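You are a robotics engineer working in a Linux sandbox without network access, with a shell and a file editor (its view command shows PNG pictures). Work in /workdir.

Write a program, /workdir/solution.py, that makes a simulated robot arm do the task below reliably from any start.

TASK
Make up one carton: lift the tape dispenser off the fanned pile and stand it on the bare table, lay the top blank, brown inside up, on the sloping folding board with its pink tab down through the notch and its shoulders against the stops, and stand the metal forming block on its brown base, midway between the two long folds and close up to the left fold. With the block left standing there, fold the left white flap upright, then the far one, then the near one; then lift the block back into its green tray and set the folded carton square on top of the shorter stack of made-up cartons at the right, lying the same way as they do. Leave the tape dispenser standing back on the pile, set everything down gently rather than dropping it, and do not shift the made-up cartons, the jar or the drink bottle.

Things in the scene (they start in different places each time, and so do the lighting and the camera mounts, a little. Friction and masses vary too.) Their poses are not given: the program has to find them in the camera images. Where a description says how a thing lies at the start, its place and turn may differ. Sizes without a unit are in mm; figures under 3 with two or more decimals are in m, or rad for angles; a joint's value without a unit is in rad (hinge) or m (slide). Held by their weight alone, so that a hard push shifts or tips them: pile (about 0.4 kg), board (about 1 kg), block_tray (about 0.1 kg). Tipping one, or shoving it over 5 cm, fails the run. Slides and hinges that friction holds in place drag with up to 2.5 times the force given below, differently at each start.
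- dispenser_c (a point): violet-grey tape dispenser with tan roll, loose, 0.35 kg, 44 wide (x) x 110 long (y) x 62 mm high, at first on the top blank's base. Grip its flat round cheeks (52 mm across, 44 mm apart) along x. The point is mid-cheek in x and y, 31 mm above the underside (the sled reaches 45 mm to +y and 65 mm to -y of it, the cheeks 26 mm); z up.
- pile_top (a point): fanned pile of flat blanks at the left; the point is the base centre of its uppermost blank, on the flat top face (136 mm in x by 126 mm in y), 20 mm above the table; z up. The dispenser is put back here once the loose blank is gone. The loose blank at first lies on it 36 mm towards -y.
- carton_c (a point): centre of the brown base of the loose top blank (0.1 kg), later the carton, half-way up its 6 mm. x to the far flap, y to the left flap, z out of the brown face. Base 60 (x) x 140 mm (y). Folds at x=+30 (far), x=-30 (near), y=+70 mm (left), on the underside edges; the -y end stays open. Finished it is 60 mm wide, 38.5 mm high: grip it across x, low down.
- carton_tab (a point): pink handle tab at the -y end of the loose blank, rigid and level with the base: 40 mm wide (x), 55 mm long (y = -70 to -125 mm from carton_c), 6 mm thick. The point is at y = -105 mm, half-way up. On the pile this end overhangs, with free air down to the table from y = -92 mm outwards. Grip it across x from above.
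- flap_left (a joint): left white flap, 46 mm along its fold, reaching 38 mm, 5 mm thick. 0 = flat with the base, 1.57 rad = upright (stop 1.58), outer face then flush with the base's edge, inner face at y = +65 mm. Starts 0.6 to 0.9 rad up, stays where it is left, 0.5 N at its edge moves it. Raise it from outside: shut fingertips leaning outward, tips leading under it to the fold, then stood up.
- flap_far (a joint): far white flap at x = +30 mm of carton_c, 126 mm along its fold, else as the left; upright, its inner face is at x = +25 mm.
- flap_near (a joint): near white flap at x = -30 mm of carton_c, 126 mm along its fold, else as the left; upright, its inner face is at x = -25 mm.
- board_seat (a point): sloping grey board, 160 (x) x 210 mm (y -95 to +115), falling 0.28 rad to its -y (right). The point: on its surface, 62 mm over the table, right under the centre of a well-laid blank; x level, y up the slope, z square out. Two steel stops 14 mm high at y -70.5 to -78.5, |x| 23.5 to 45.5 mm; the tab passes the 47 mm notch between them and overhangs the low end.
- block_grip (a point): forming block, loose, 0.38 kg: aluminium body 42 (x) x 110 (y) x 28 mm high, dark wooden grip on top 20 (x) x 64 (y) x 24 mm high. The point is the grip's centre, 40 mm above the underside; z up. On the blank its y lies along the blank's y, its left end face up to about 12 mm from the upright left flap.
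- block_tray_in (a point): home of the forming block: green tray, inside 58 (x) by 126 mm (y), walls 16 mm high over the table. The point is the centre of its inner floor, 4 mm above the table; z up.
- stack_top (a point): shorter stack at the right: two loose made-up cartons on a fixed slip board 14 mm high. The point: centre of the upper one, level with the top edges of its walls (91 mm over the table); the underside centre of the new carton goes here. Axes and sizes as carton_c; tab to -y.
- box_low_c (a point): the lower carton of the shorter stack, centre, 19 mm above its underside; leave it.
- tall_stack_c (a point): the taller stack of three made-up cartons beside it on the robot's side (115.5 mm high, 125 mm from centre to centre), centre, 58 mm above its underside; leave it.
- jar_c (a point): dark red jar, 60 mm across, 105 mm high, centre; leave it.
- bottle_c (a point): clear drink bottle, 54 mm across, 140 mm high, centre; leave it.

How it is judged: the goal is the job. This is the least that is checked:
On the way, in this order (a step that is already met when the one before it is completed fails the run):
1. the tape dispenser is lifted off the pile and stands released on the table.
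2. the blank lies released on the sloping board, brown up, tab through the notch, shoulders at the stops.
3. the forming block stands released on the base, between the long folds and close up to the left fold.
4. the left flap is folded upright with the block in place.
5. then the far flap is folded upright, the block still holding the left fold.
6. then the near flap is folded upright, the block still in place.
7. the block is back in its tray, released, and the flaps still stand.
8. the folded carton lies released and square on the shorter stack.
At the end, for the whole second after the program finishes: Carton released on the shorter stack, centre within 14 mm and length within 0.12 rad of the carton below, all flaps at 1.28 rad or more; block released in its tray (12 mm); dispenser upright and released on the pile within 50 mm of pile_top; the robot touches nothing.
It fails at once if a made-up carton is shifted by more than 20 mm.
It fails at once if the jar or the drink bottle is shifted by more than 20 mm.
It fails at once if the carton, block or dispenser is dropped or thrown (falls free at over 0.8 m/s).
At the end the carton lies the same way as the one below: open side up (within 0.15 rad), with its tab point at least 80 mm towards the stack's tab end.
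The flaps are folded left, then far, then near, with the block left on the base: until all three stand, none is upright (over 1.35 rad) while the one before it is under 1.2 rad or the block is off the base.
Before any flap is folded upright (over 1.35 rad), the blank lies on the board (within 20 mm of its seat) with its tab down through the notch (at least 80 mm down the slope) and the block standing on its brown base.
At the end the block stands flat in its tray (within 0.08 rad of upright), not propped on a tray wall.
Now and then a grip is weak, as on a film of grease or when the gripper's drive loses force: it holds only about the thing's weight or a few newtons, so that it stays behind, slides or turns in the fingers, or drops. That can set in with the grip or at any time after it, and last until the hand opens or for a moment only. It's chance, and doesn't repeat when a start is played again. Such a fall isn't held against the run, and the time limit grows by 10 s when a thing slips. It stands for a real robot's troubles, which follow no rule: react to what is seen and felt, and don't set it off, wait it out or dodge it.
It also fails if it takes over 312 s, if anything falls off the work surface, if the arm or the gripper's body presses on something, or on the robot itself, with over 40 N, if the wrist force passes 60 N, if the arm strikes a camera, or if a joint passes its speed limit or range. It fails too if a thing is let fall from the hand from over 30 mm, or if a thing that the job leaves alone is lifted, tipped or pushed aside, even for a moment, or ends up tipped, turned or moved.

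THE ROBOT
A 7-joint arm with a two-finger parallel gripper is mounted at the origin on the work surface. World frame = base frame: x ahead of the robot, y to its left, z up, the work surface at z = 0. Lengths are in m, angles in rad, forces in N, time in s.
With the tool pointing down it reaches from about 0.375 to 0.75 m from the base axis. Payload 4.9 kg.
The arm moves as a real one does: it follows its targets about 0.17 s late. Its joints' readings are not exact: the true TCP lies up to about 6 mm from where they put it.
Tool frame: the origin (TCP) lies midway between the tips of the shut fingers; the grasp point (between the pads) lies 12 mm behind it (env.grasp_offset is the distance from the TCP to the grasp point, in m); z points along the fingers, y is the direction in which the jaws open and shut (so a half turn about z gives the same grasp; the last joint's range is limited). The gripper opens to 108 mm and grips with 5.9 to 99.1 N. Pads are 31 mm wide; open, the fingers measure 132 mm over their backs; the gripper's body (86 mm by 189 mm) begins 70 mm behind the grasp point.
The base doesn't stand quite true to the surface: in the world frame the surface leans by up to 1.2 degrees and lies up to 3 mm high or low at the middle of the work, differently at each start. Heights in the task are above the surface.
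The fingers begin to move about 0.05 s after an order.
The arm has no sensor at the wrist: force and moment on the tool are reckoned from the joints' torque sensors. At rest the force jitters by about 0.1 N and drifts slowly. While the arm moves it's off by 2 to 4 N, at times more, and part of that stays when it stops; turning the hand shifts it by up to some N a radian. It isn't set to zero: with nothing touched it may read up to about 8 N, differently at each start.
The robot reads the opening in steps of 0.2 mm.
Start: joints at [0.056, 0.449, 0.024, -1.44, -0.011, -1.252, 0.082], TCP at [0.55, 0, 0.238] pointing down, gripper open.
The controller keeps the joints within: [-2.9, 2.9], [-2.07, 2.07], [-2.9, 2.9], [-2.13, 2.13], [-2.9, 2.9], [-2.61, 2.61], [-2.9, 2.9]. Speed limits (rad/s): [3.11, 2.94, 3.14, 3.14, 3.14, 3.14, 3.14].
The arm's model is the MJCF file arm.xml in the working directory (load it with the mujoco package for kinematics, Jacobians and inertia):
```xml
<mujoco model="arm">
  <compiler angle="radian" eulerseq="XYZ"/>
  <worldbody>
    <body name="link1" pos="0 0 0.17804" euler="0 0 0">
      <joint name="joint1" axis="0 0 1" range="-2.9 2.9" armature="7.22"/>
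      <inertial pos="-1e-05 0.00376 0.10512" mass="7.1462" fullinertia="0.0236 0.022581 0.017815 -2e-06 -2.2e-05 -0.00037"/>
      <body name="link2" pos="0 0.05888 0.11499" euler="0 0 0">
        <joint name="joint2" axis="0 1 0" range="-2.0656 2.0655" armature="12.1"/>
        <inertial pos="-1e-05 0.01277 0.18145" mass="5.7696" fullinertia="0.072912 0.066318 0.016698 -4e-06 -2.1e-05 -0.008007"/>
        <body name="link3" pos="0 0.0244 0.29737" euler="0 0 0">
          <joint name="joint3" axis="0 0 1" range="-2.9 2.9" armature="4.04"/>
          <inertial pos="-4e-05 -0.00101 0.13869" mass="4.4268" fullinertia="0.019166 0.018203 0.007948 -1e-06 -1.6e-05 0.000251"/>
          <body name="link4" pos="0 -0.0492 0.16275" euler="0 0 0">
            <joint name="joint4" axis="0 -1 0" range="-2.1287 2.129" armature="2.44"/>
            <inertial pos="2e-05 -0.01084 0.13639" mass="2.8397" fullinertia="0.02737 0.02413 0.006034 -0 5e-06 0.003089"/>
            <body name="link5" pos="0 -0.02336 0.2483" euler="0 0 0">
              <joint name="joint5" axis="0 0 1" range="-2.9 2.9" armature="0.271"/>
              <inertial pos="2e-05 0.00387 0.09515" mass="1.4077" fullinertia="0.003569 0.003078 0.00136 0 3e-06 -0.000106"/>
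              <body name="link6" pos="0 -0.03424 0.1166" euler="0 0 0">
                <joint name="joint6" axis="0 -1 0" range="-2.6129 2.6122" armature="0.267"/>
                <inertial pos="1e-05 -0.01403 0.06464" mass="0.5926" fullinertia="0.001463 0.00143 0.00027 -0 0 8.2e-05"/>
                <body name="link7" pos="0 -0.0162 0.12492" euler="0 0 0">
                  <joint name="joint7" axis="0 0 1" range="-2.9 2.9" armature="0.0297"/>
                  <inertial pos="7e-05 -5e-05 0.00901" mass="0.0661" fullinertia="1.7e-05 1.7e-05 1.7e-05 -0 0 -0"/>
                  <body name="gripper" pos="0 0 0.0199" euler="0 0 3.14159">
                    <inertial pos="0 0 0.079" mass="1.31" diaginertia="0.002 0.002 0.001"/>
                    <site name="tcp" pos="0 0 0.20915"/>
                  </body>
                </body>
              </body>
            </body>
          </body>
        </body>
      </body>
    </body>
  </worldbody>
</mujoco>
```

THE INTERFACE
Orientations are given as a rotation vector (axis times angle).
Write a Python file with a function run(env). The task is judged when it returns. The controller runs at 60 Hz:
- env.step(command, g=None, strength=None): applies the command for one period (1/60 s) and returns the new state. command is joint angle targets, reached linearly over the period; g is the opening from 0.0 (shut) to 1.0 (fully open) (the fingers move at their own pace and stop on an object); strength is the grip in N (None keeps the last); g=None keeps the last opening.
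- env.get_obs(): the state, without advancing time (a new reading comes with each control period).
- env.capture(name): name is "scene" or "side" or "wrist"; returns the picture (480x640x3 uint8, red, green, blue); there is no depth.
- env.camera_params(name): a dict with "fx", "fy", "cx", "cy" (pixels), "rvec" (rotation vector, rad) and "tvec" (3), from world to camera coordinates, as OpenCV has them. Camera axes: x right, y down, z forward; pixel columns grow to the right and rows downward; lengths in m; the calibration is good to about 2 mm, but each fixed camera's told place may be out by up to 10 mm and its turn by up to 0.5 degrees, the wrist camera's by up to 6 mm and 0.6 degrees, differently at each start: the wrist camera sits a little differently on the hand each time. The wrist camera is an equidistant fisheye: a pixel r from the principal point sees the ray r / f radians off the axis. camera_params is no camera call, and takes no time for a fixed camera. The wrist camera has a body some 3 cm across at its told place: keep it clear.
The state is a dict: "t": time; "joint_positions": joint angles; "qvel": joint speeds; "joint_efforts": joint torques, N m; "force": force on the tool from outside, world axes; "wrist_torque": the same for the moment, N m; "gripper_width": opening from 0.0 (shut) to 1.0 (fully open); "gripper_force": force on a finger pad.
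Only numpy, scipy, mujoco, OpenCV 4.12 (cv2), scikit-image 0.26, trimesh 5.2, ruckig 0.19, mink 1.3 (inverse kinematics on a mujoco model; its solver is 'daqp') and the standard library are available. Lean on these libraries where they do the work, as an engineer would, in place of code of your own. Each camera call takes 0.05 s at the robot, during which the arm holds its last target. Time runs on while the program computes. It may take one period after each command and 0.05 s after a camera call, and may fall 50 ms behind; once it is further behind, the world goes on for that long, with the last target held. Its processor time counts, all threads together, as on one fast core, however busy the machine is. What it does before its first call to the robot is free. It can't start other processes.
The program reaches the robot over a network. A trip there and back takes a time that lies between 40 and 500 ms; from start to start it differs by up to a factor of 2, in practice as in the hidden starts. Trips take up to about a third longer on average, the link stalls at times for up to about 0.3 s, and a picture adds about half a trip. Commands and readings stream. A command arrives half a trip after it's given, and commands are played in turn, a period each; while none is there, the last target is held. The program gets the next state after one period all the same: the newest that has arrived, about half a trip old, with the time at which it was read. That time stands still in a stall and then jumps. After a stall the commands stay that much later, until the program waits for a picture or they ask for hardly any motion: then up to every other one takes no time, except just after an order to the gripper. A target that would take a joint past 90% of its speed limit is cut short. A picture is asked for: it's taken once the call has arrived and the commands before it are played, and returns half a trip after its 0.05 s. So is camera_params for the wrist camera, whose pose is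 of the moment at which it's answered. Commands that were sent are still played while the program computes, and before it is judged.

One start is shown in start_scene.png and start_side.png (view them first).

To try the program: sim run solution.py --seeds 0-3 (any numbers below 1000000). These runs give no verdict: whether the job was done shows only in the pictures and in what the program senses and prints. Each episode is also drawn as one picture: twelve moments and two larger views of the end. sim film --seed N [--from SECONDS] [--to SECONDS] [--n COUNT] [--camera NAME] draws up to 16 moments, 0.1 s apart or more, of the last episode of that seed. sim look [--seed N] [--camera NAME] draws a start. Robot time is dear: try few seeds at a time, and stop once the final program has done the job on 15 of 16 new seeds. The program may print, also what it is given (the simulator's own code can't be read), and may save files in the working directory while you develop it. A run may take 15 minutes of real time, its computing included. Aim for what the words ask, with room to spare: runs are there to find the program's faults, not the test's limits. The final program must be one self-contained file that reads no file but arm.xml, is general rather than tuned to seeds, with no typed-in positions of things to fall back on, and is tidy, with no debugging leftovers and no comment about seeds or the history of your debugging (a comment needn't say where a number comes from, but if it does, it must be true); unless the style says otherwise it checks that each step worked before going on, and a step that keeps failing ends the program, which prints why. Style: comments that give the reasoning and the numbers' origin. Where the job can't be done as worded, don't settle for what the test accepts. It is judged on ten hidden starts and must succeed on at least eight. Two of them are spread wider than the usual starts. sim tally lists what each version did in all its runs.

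View /workdir/start_scene.png

View /workdir/start_side.png

```bash
cd /workdir; ls -la; sim --help; sim run --help; sim film --help; sim look --help; nproc; free -g; python -V; pip list 2>/dev/null
```

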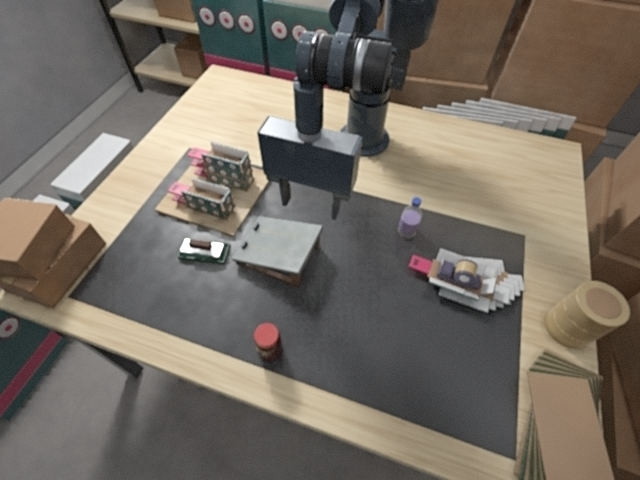

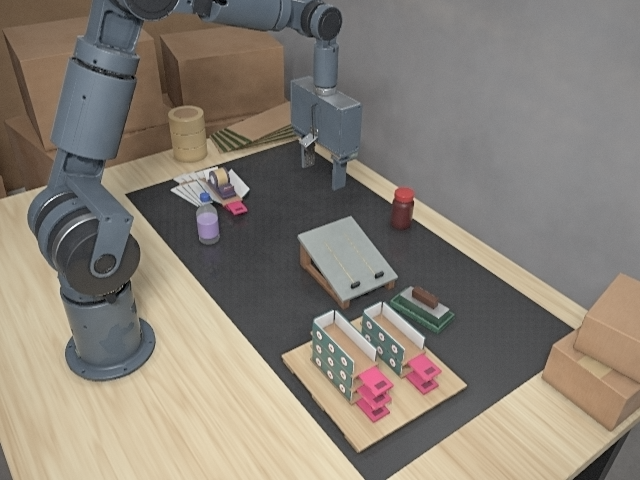

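```text
total 852
drwxr-xr-x  3 agent agent   4096 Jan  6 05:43 .
drwxr-xr-x 23 root  root    4096 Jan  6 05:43 ..
-rw-r--r--  1 agent agent   2417 Jan  1  1970 arm.xml
drwxr-xr-x  2 agent agent   4096 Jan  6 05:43 pics
-rw-r--r--  1 agent agent 430763 Jan  1  1970 start_scene.png
-rw-r--r--  1 agent agent 420962 Jan  1  1970 start_side.png
usage: sim [-h] {run,look,film,tally} ...

positional arguments:
  {run,look,film,tally}

options:
  -h, --help            show this help message and exit
usage: sim run [-h] [--seeds SEEDS] [--film] program

positional arguments:
  program

options:
  -h, --help     show this help message and exit
  --seeds SEEDS
  --film
usage: sim film [-h] [--seed SEED] [--from START] [--to STOP] [--n N]
                [--camera CAMERA]

options:
  -h, --help       show this help message and exit
  --seed SEED
  --from START
  --to STOP
  --n N
  --camera CAMERA
usage: sim look [-h] [--seed SEED] [--camera CAMERA]

options:
  -h, --help       show this help message and exit
  --seed SEED
  --camera CAMERA
4
               total        used        free      shared  buff/cache   available
Mem:               7           0           6           0           0           7
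Swap:              0           0           0
Python 3.13.15
```

```bash
cd /workdir; sim tally; for s in 0 1 2 3; do sim look --seed $s; done; sim look --seed 0 --camera wrist; ls -la pics
```

```text
no runs yet
picture: /workdir/pics/look_1.png
picture: /workdir/pics/look_2.png
picture: /workdir/pics/look_3.png
picture: /workdir/pics/look_4.png
picture: /workdir/pics/look_5.png
total 2140
drwxr-xr-x 2 agent agent   4096 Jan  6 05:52 .
drwxr-xr-x 3 agent agent   4096 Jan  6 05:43 ..
-rw-r--r-- 1 agent agent 419202 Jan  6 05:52 look_1.png
-rw-r--r-- 1 agent agent 431525 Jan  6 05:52 look_2.png
-rw-r--r-- 1 agent agent 434626 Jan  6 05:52 look_3.png
-rw-r--r-- 1 agent agent 429573 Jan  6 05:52 look_4.png
-rw-r--r-- 1 agent agent 456137 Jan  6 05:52 look_5.png
```

```bash
cd /workdir; python -c "
import cv2,numpy as np
a=[cv2.imread(f'pics/look_{i}.png') for i in range(1,5)]
print(a[0].shape)
cv2.imwrite('m.png',np.vstack([np.hstack(a[:2]),np.hstack(a[2:])]))"
```

View /workdir/m.png

View /workdir/pics/look_5.png

```text
(480, 640, 3)
```

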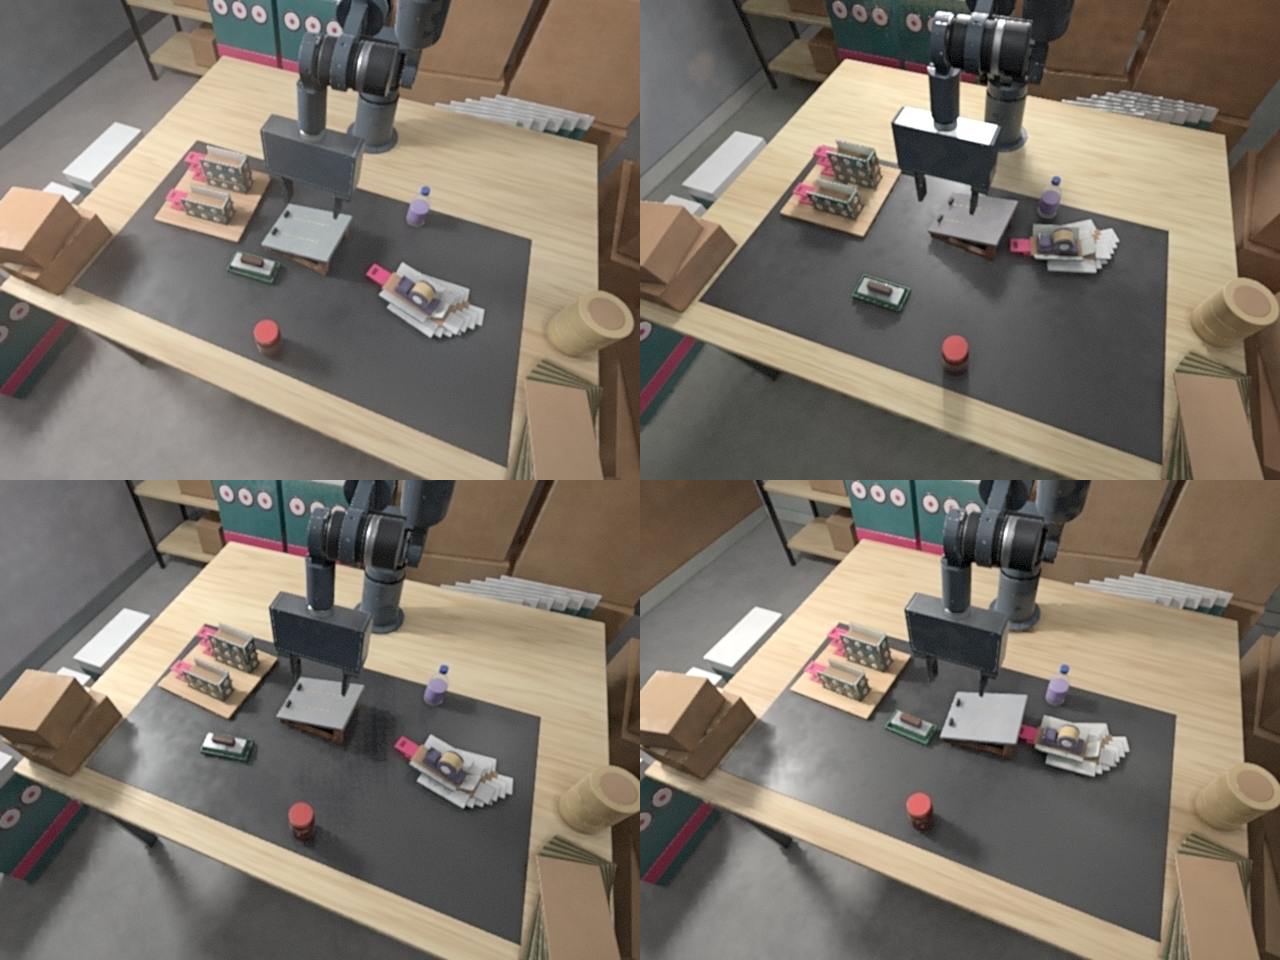

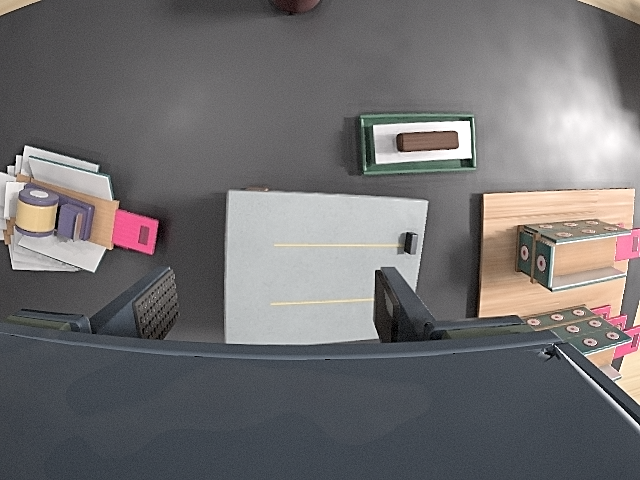

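```bash
cd /workdir; mkdir -p dev d; cat > dev/p0.py <<'E'
import numpy as np, mujoco, time
from scipy.spatial.transform import Rotation as Ro
np.set_printoptions(precision=4,suppress=True)
def run(env):
    m=mujoco.MjModel.from_xml_path('arm.xml');d=mujoco.MjData(m)
    print([a for a in dir(env) if not a.startswith('_')], env.grasp_offset)
    o=env.get_obs();print(o)
    d.qpos[:]=o['joint_positions'];mujoco.mj_forward(m,d)
    R=d.site_xmat[0].reshape(3,3);p=d.site_xpos[0];print(R,p)
    for n in ['scene','side','wrist']:
        c=env.camera_params(n);print(n,c,env.get_obs()['t'])
        Rc=Ro.from_rotvec(c['rvec']).as_matrix();pc=-Rc.T@c['tvec'];print(Rc.T,pc)
        if n=='wrist':print(R.T@Rc.T,R.T@(pc-p))
        env.capture(n);print(env.get_obs()['t'])
    for i in range(90):
        o2=env.step(o['joint_positions'],0.0,20)
        if i%5==0: print(o2['t'],o2['gripper_width'],o2['gripper_force'],o2['force'],o2['joint_positions']-np.array(o['joint_positions']))
    import cv2
    cv2.imwrite('d/closed.png',env.capture('wrist')[...,::-1])
E
time sim run dev/p0.py --seeds 0
```

```text
seed 0: ran (3.84 s)
  peaks (forces smoothed over 0.04 s; joint_speed as a share of its limit): {'wrist_N': 0.02, 'joint_speed': 0.0}
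  printed:
    ['IKError', 'camera_params', 'capture', 'get_obs', 'grasp_offset', 'step'] 0.0115
    {'t': 0.0, 'joint_positions': array([ 0.0562,  0.4493,  0.0244, -1.4406, -0.0111, -1.2523,  0.0816]), 'qvel': array([-0.0018, -0.0008, -0.0018,  0.0005,  0.001 ,  0.0022,  0.0003]), 'joint_efforts': array([ -1.7049, -46.0254,  -3.6456,  15.3706,  -1.558 ,  -0.588 ,
            -0.0547]), 'force': array([ 2.0323,  2.3887, -3.9044]), 'wrist_torque': array([ 0.2233, -0.2895, -0.0623]), 'gripper_force': 0.0, 'gripper_width': 0.9998232886904761}
    [[ 1.      0.     -0.0005]
     [ 0.     -1.      0.    ]
     [-0.0005 -0.     -1.    ]] [0.5498 0.     0.2383]
    scene {'fx': 375.6714541403334, 'fy': 375.6714541403334, 'cx': 320.49755319368523, 'cy': 241.65997123593164, 'rvec': array([ 1.5247,  2.2562, -0.6579]), 'tvec': array([ 0.1764, -0.3672,  1.3516])} 0.0
    [[-0.3673  0.7732 -0.517 ]
     [ 0.9299  0.3174 -0.1859]
     [ 0.0204 -0.549  -0.8355]] [1.0475 0.2038 0.9241]
    0.1667
    side {'fx': 600.3543815988968, 'fy': 600.3543815988968, 'cx': 312.52626743857473, 'cy': 234.09728055008, 'rvec': array([ 2.1067, -0.6957,  0.3512]), 'tvec': array([-0.4336,  0.256 ,  1.2722])} 0.1667
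    [[ 0.8043 -0.3501  0.4801]
     [-0.5942 -0.4693  0.6533]
     [-0.0034 -0.8107 -0.5855]] [-0.1724 -0.9685  0.9509]
    0.4167
    wrist {'fx': 379.8770486512897, 'fy': 379.8770486512897, 'cx': 316.28305297206384, 'cy': 238.88209319302783, 'rvec': array([-2.0945,  2.0937,  0.2534]), 'tvec': array([-0.0255,  0.503 ,  0.5633])} 0.5167
    [[ 0.0003 -0.9713 -0.2379]
     [-1.     -0.0005  0.0005]
     [-0.0006  0.2379 -0.9713]] [ 0.6226 -0.0255  0.4274]
    [[ 0.0003 -0.9714 -0.2375]
     [ 1.      0.0004 -0.0005]
     [ 0.0006 -0.2375  0.9714]] [ 0.0727  0.0256 -0.1891]
    0.7167
    0.7167 0.9998232886904761 0.0 [ 2.0301  2.3876 -3.893 ] [ 0. -0. -0. -0. -0.  0. -0.]
    0.8333 0.9998232886904761 0.0 [ 2.042   2.3271 -3.846 ] [ 0. -0. -0.  0.  0.  0. -0.]
    0.925 0.994438244047619 0.0 [ 2.0486  2.3798 -3.9557] [ 0. -0. -0. -0. -0.  0. -0.]
    1.0 0.9334077380952381 0.0 [ 2.0722  2.3494 -3.9749] [-0. -0. -0. -0. -0.  0. -0.]
    1.0917 0.8275018601190476 0.0 [ 2.1037  2.4374 -3.8884] [ 0. -0. -0. -0.  0.  0. -0.]
    1.1833 0.7162109375 0.0 [ 2.1157  2.2852 -3.9616] [ 0. -0. -0. -0.  0.  0. -0.]
    1.2583 0.6228701636904762 0.0 [ 2.1213  2.3524 -3.919 ] [ 0. -0. -0. -0.  0.  0. -0.]
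    1.3417 0.5205543154761905 0.0 [ 2.1804  2.3173 -4.0065] [-0. -0. -0. -0. -0.  0. -0.]
    1.425 0.4182384672619048 0.0 [ 2.0859  2.4649 -3.9355] [ 0. -0. -0. -0.  0.  0. -0.]
    1.5 0.3266927083333333 0.0 [ 2.0059  2.3537 -3.9462] [ 0. -0. -0.  0.  0.  0. -0.]
    1.5917 0.21360677083333335 0.0 [ 2.1161  2.3193 -3.8726] [ 0. -0. -0. -0. -0.  0. -0.]
    1.675 0.11129092261904762 0.0 [ 2.0355  2.3514 -3.8599] [-0. -0. -0. -0. -0.  0. -0.]
    1.75 0.030515252976190475 0.0 [ 2.2853  2.3863 -4.0265] [ 0. -0. -0.  0.  0.  0. -0.]
    1.8417 0.005385044642857143 0.0 [ 2.0367  2.3272 -3.914 ] [ 0. -0. -0. -0. -0.  0. -0.]
    1.9167 0.0035900297619047617 0.0 [ 2.1457  2.3083 -3.8922] [ 0. -0. -0. -0.  0.  0. -0.]
    2.0167 0.0035900297619047617 0.0 [ 2.1101  2.4065 -3.867 ] [-0. -0. -0.  0. -0.  0. -0.]
    2.0917 0.0035900297619047617 0.0 [ 2.1866  2.298  -4.0333] [ 0. -0. -0. -0.  0.  0.  0.]
    2.1833 0.0035900297619047617 0.0 [ 2.0877  2.4783 -3.8954] [ 0. -0. -0.  0. -0.  0. -0.]
seed 0 drawn, picture: /workdir/pics/film_1_0.png
1 run

real	0m6.004s
user	0m0.031s
sys	0m0.000s
```

View /workdir/d/closed.png

View /workdir/pics/film_1_0.png

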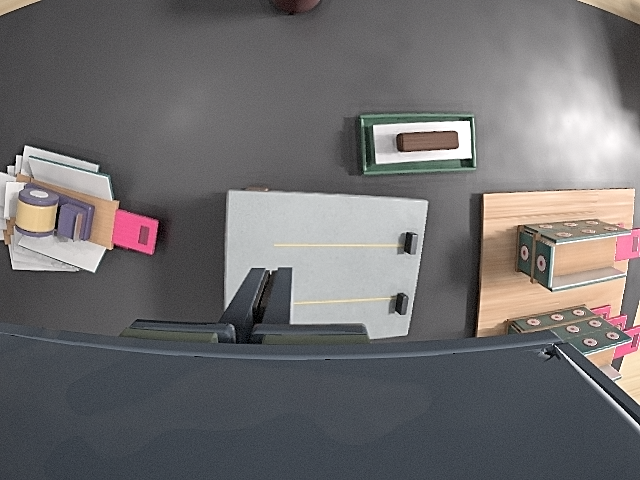

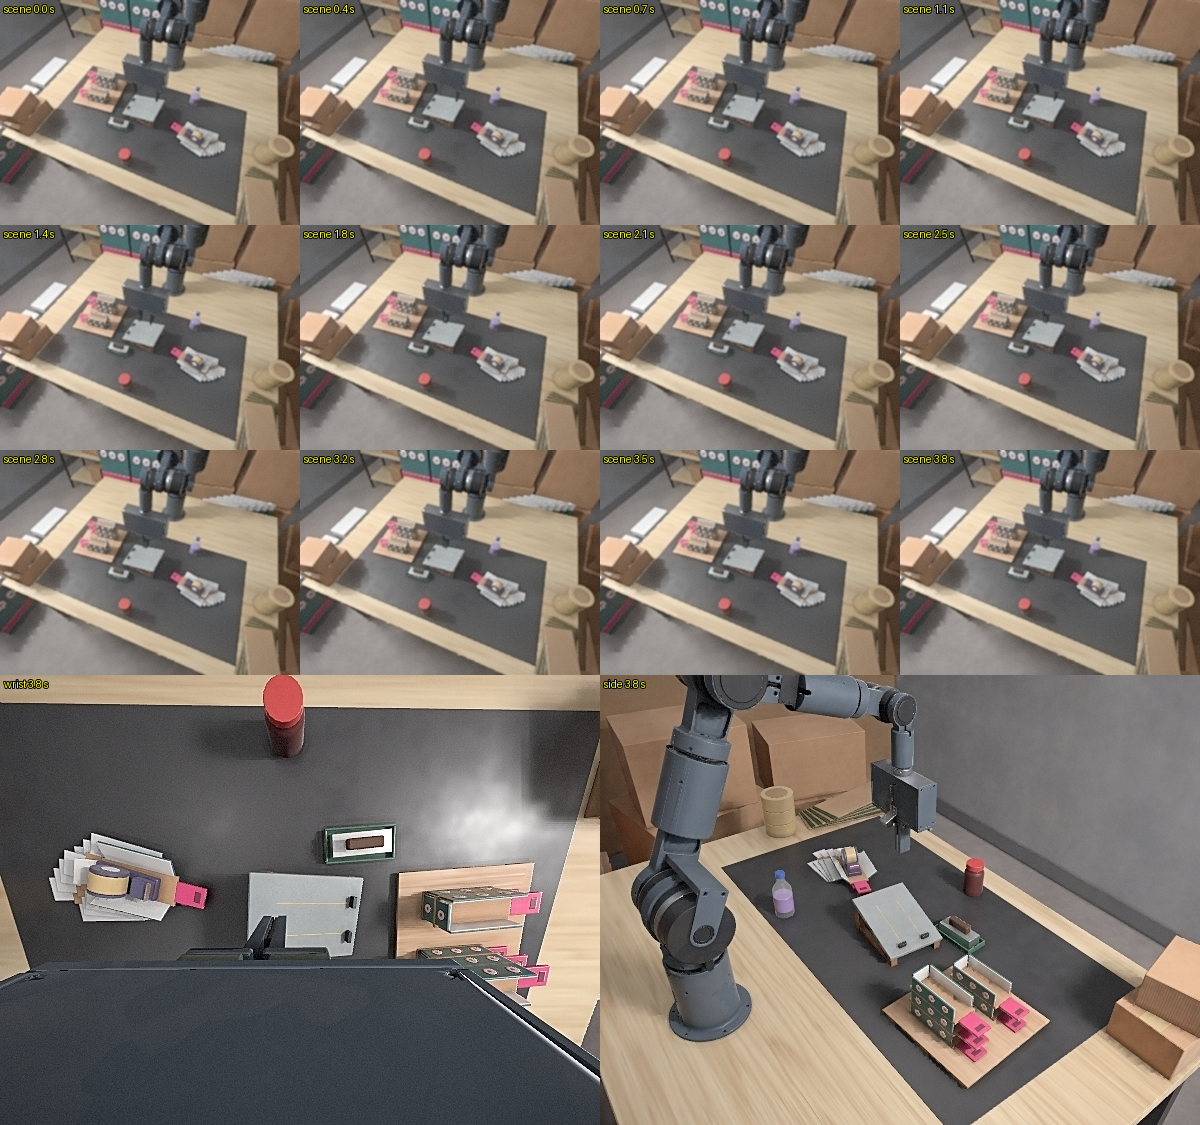

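```bash
cd /workdir; cat > dev/p1.py <<'E'
import numpy as np, mujoco, time, mink, pickle, glob
from scipy.spatial.transform import Rotation as Ro
np.set_printoptions(precision=4,suppress=True,linewidth=150)
def down(y): return Ro.from_euler('z',y).as_matrix()@np.diag([1,-1,-1.])
def run(env):
    m=mujoco.MjModel.from_xml_path('arm.xml');cf=mink.Configuration(m)
    ft=mink.FrameTask('tcp','site',1.0,0.4,lm_damping=1e-3);pt=mink.PostureTask(m,2e-3)
    o=env.get_obs();q=o['joint_positions'].copy();pt.set_target(q)
    def fk(q):
        cf.update(q);return cf.get_transform_frame_to_world('tcp','site').as_matrix()
    def ik(T,q):
        cf.update(q);ft.set_target(mink.SE3.from_matrix(T))
        for i in range(2): cf.integrate_inplace(mink.solve_ik(cf,[ft,pt],1.0,'daqp',damping=1e-4),1.0)
        return cf.q.copy()
    D=[]
    def snap(n):
        im=env.capture(n);c=env.camera_params(n);o=env.get_obs();T=fk(o['joint_positions'])
        D.append(dict(name=n,im=im,c=c,T=T,q=o['joint_positions'],w=o['gripper_width']))
        if n=='wrist':
            Rc=Ro.from_rotvec(c['rvec']).as_matrix();pc=-Rc.T@c['tvec'];R=T[:3,:3]
            print(round(o['t'],2),Ro.from_matrix(R.T@Rc.T).as_rotvec(),R.T@(pc-T[:3,3]),T[:3,3]-fk(q)[:3,3],o['force'],q)
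    def move(p,y,g):
        nonlocal q
        A=fk(q);w=Ro.from_matrix(down(y)@A[:3,:3].T).as_rotvec();dp=np.array(p)-A[:3,3]
        n=int(60*max(.9,np.linalg.norm(dp)/.25,np.linalg.norm(w)/1.0));t0=time.process_time()
        for i in range(1,n+1):
            s=i/n;s=s**3*(10-15*s+6*s*s);T=np.eye(4);T[:3,3]=A[:3,3]+s*dp;T[:3,:3]=Ro.from_rotvec(s*w).as_matrix()@A[:3,:3]
            q=ik(T,q);o=env.step(q,g);L.append((o['t'],fk(q)[:3,3],fk(o['joint_positions'])[:3,3],o['force']))
        for i in range(30):o=env.step(q);L.append((o['t'],fk(q)[:3,3],fk(o['joint_positions'])[:3,3],o['force']))
    L=[]
    for n in ['scene','side','wrist']:snap(n)
    h=np.pi/2
    for p,y,g in [((.5,0,.33),0,0),((.48,0,.14),0,1),((.52,-.05,.14),h,1),((.52,.05,.14),-h,0),((.52,.33,.13),0,1),((.55,.25,.13),h,1),((.6,-.15,.13),0,1),((.62,-.2,.13),h,1),((.48,-.33,.17),0,1),((.52,-.30,.17),-h,1)]:
        move(p,y,g);snap('wrist')
    for y in (-h,0):
        move((.25,-.5,.5),y-.65,0);snap('side')
    pickle.dump((D,L),open('d/p1_%d.pkl'%int(D[0]['c']['tvec'][0]*1e6),'wb'))
E
time sim run dev/p1.py --seeds 0,1; ls d
```

```text
seed 0: ran (31.52 s)
  peaks (forces smoothed over 0.04 s; joint_speed as a share of its limit): {'wrist_N': 2.11, 'joint_speed': 0.56}
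  printed:
    0.78 [-0.1878 -0.1887  1.5622] [ 0.0727  0.0256 -0.1891] [0. 0. 0.] [ 2.0027  2.312  -3.9673] [ 0.0562  0.4493  0.0244 -1.4406 -0.0111 -1.2523  0.0816]
    2.52 [-0.1878 -0.1886  1.5622] [ 0.0727  0.0256 -0.1891] [ 0.      0.     -0.0001] [ 3.3733  3.4799 -7.054 ] [ 0.0684  0.2986  0.0154 -1.4055 -0.0046 -1.4375  0.0837]
    4.27 [-0.1878 -0.1886  1.5622] [ 0.0727  0.0256 -0.1891] [ 0.0001 -0.      0.0002] [ 1.2079  3.0754 -3.8488] [ 0.1031  0.4242 -0.0273 -1.7912  0.0141 -0.9264  0.0697]
    6.72 [-0.1878 -0.1886  1.5622] [ 0.0727  0.0256 -0.1891] [-0.  0.  0.] [-4.7101  0.469  -5.497 ] [-0.2599  0.4407  0.3326 -1.7552 -0.1692 -0.9739 -1.4321]
    10.69 [-0.1878 -0.1886  1.5622] [ 0.0727  0.0256 -0.1891] [ 0. -0.  0.] [ 5.2682 -5.5385 -3.3612] [ 0.433   0.6147 -0.4083 -1.5655  0.2725 -1.0181  1.5183]
    13.13 [-0.1878 -0.1886  1.5622] [ 0.0727  0.0256 -0.1891] [-0.  0.  0.] [ 1.9422  1.9732 -4.0375] [ 0.5891  0.667   0.0694 -1.3823 -0.0483 -1.094   0.6658]
    15.57 [-0.1878 -0.1886  1.5622] [ 0.0727  0.0256 -0.1891] [-0.      0.0001 -0.    ] [-4.5935 -0.5596 -4.7635] [ 0.2126  0.597   0.439  -1.5269 -0.2745 -1.0792 -0.8556]
    18.02 [-0.1878 -0.1886  1.5622] [ 0.0727  0.0256 -0.1891] [0.     0.0002 0.    ] [ 0.4025  2.5091 -5.5243] [-0.2049  0.6777  0.0415 -1.3647 -0.0292 -1.0997 -0.1593]
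    20.43 [-0.1878 -0.1886  1.5622] [ 0.0727  0.0256 -0.1891] [ 0.      0.0001 -0.    ] [-4.3771  0.5332 -3.7725] [-0.485   0.6941  0.4088 -1.3398 -0.2806 -1.1643 -1.6209]
    22.83 [-0.1878 -0.1886  1.5622] [ 0.0727  0.0256 -0.1891] [ 0.0001  0.0001 -0.    ] [ 2.7438  4.1949 -5.0235] [-0.5281  0.5784 -0.0094 -1.4303  0.0057 -1.1329 -0.5384]
    25.25 [-0.1878 -0.1886  1.5622] [ 0.0727  0.0256 -0.1891] [-0.0001 -0.0001  0.0001] [ 3.0183 -3.1813 -4.1952] [-0.2859  0.6975 -0.3121 -1.2876  0.2142 -1.1888  0.9615]
seed 1: ran (30.12 s)
  peaks (forces smoothed over 0.04 s; joint_speed as a share of its limit): {'wrist_N': 1.99, 'joint_speed': 0.56}
  printed:
    0.54 [-0.1878 -0.1887  1.5622] [ 0.0727  0.0256 -0.1891] [ 0. -0.  0.] [-0.022  -3.2223 -1.0605] [ 0.0562  0.4493  0.0243 -1.4406 -0.0111 -1.2523  0.0816]
    2.18 [-0.1878 -0.1886  1.5622] [ 0.0727  0.0256 -0.1891] [ 0.      0.     -0.0002] [ 1.1936 -2.7186 -2.1106] [ 0.0684  0.2986  0.0154 -1.4055 -0.0046 -1.4375  0.0837]
    3.83 [-0.1878 -0.1886  1.5622] [ 0.0727  0.0256 -0.1891] [ 0.0001 -0.      0.0002] [ 0.2797 -1.5985 -0.4141] [ 0.1031  0.4242 -0.0273 -1.7912  0.0141 -0.9264  0.0697]
    6.15 [-0.1878 -0.1887  1.5622] [ 0.0727  0.0256 -0.1891] [-0.      0.0001  0.    ] [-0.9806  2.7674 -0.4546] [-0.2598  0.4407  0.3326 -1.7552 -0.1692 -0.9739 -1.4321]
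    10.04 [-0.1878 -0.1886  1.5622] [ 0.0727  0.0256 -0.1891] [ 0. -0.  0.] [-4.2951 -3.5182 -0.7435] [ 0.433   0.6147 -0.4083 -1.5655  0.2725 -1.0181  1.5183]
    12.36 [-0.1878 -0.1886  1.5622] [ 0.0727  0.0256 -0.1891] [-0.0001  0.0001  0.    ] [ 0.1789 -4.9831 -1.7928] [ 0.5891  0.667   0.0694 -1.3823 -0.0483 -1.094   0.6658]
    14.68 [-0.1878 -0.1886  1.5622] [ 0.0727  0.0256 -0.1891] [-0.      0.0001 -0.    ] [ 0.5361  3.838  -1.6997] [ 0.2126  0.597   0.439  -1.5269 -0.2745 -1.0792 -0.8556]
    17.03 [-0.1878 -0.1886  1.5622] [ 0.0727  0.0255 -0.1891] [0.     0.0003 0.0001] [-0.7362 -1.6668 -0.4544] [-0.2049  0.6777  0.0415 -1.3647 -0.0292 -1.0997 -0.1593]
    19.36 [-0.1878 -0.1886  1.5622] [ 0.0727  0.0256 -0.1891] [ 0.      0.0001 -0.    ] [ 1.1805  1.7876 -1.4078] [-0.485   0.6941  0.4088 -1.3398 -0.2806 -1.1643 -1.6209]
    21.68 [-0.1878 -0.1887  1.5622] [ 0.0727  0.0256 -0.1891] [ 0.0001  0.0001 -0.    ] [ 2.2084 -2.5329 -1.4504] [-0.5281  0.5784 -0.0095 -1.4303  0.0057 -1.1329 -0.5385]
    23.99 [-0.1878 -0.1886  1.5622] [ 0.0727  0.0256 -0.1891] [-0. -0.  0.] [-4.6467 -2.3971 -0.8962] [-0.2859  0.6975 -0.3121 -1.2876  0.2142 -1.1888  0.9615]
seed 0 drawn, picture: /workdir/pics/film_3_0.png
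seed 1 drawn, picture: /workdir/pics/film_3_1.png
2 run
closed.png
p1_147702.pkl
p1_176361.pkl

real	0m32.961s
user	0m0.029s
sys	0m0.011s
```

```bash
cd /workdir; python -c "
import cv2,numpy as np,pickle
D,L=pickle.load(open('d/p1_176361.pkl','rb'))
a=[d['im'][...,::-1] for d in D]
w=[x[:350] for x in a[3:13]]
cv2.imwrite('m.png',np.vstack([np.hstack(w[i:i+2]) for i in range(0,10,2)]))
cv2.imwrite('m2.png',np.hstack(a[13:15]))
"
```

View /workdir/m.png

View /workdir/m2.png

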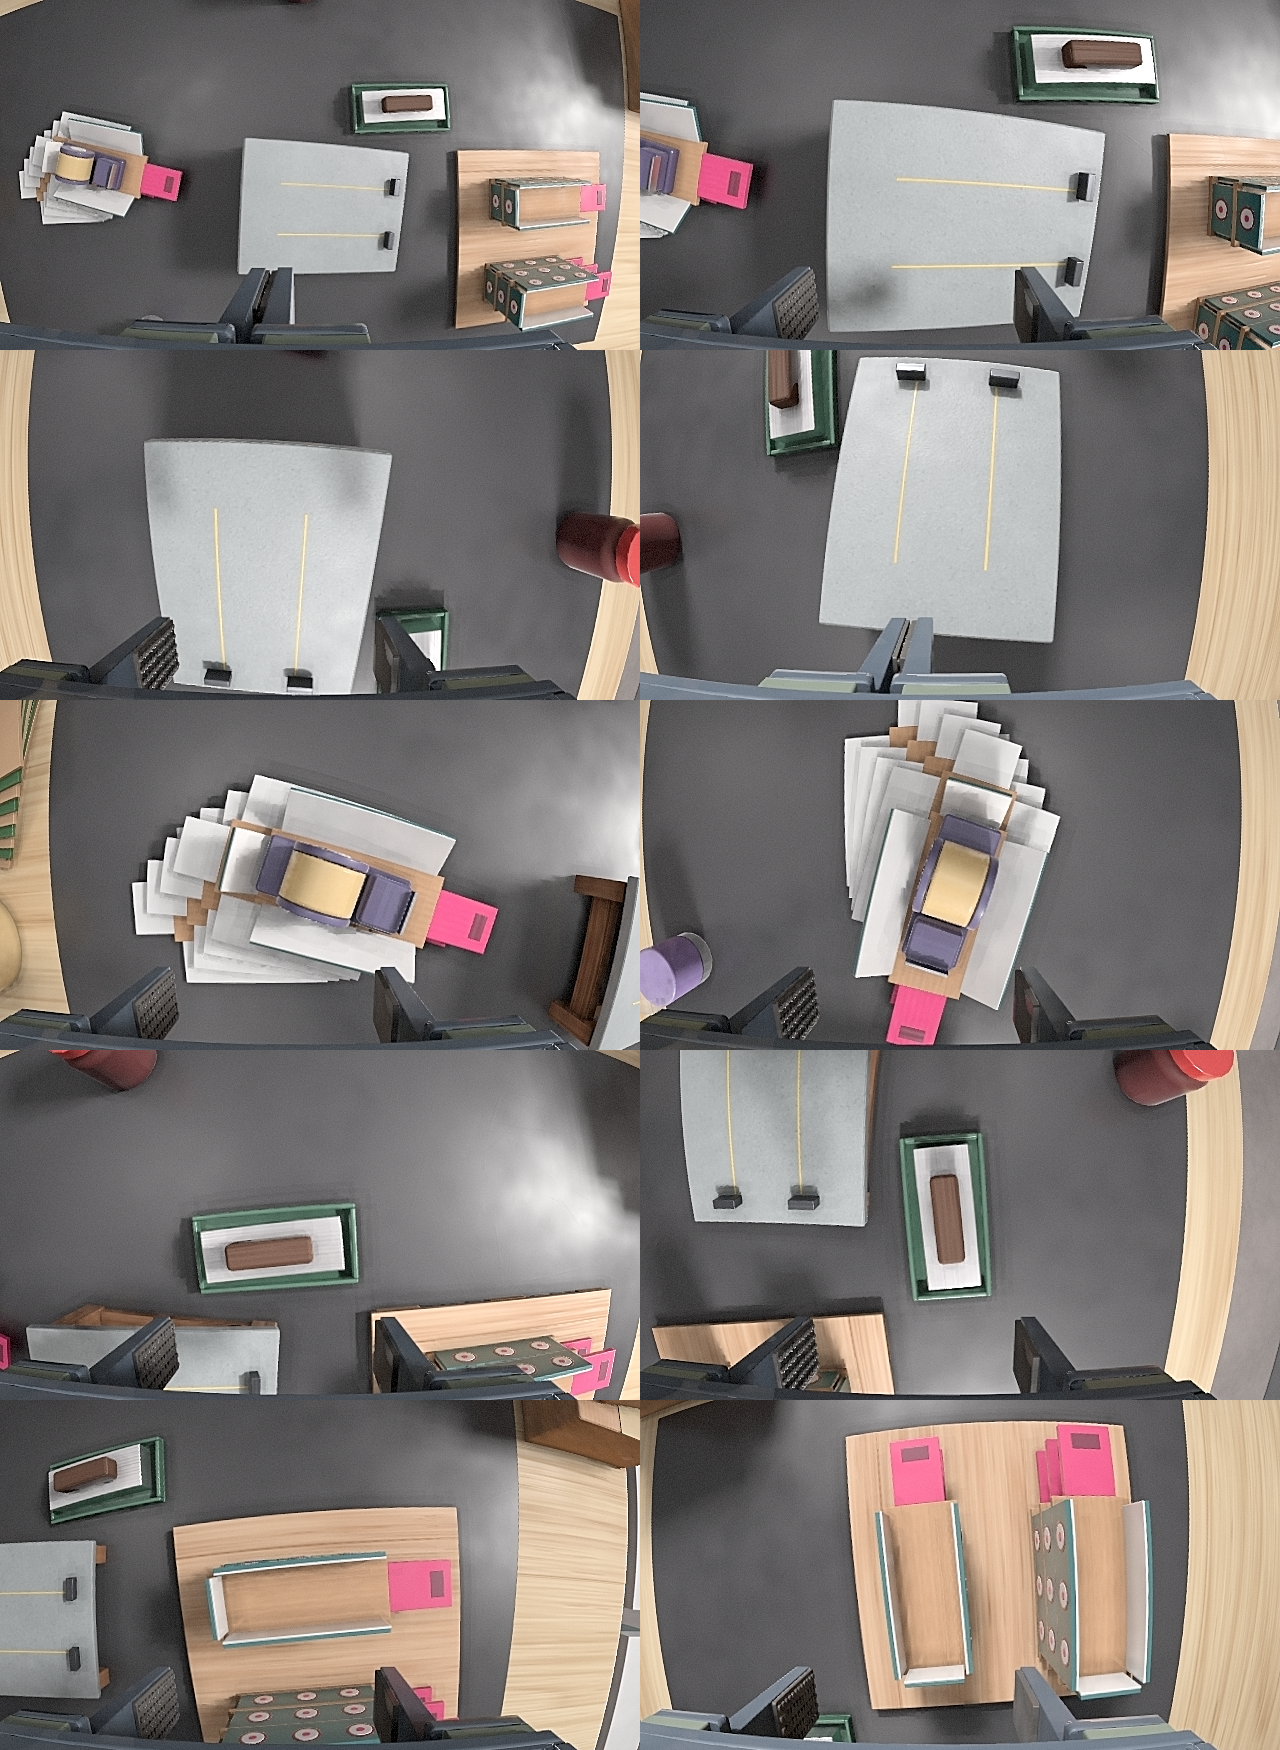

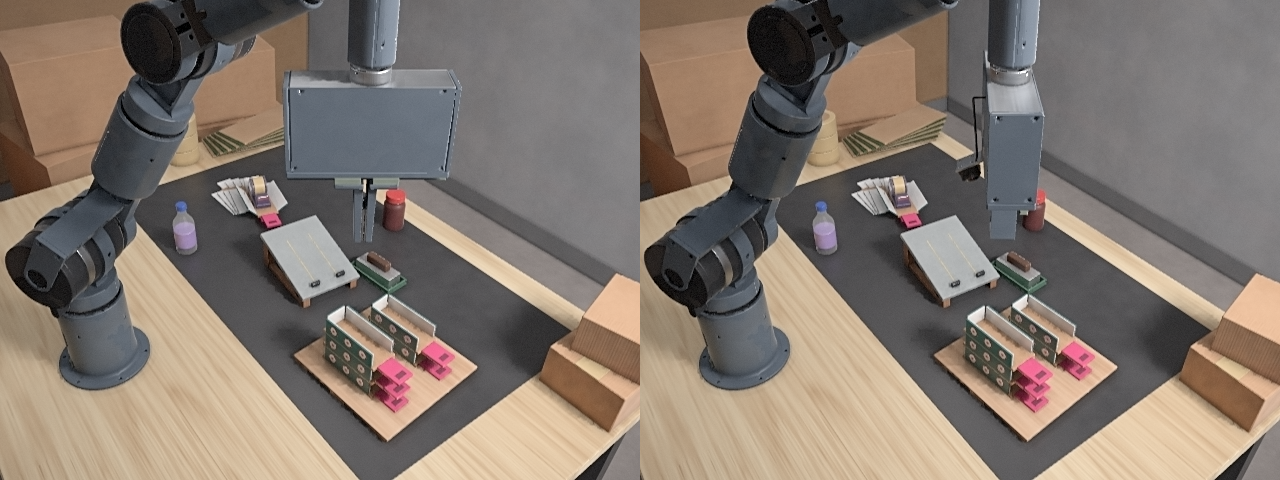

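```bash
cd /workdir; python -c "
import cv2,numpy as np,pickle
D,L=pickle.load(open('d/p1_176361.pkl','rb'))
E,L=pickle.load(open('d/p1_147702.pkl','rb'))
a=[d['im'][...,::-1] for d in D];b=[d['im'][...,::-1] for d in E]
z=lambda im,x,y,w=260:cv2.resize(im[y:y+w*3//4,x:x+w],(780,585),interpolation=cv2.INTER_CUBIC)
cv2.imwrite('m.png',np.vstack([np.hstack([z(a[7],210,70,300),z(a[8],160,60,380)]),np.hstack([z(a[11],195,100),z(a[9],170,120,220)]),np.hstack([z(a[6],210,245,130),z(a[13],310,165,110)])]))
w=[x[:350] for x in b[3:13]]
cv2.imwrite('m2.png',np.vstack([np.hstack(w[i:i+2]) for i in range(0,10,2)]))
"
```

View /workdir/m.png

View /workdir/m2.png

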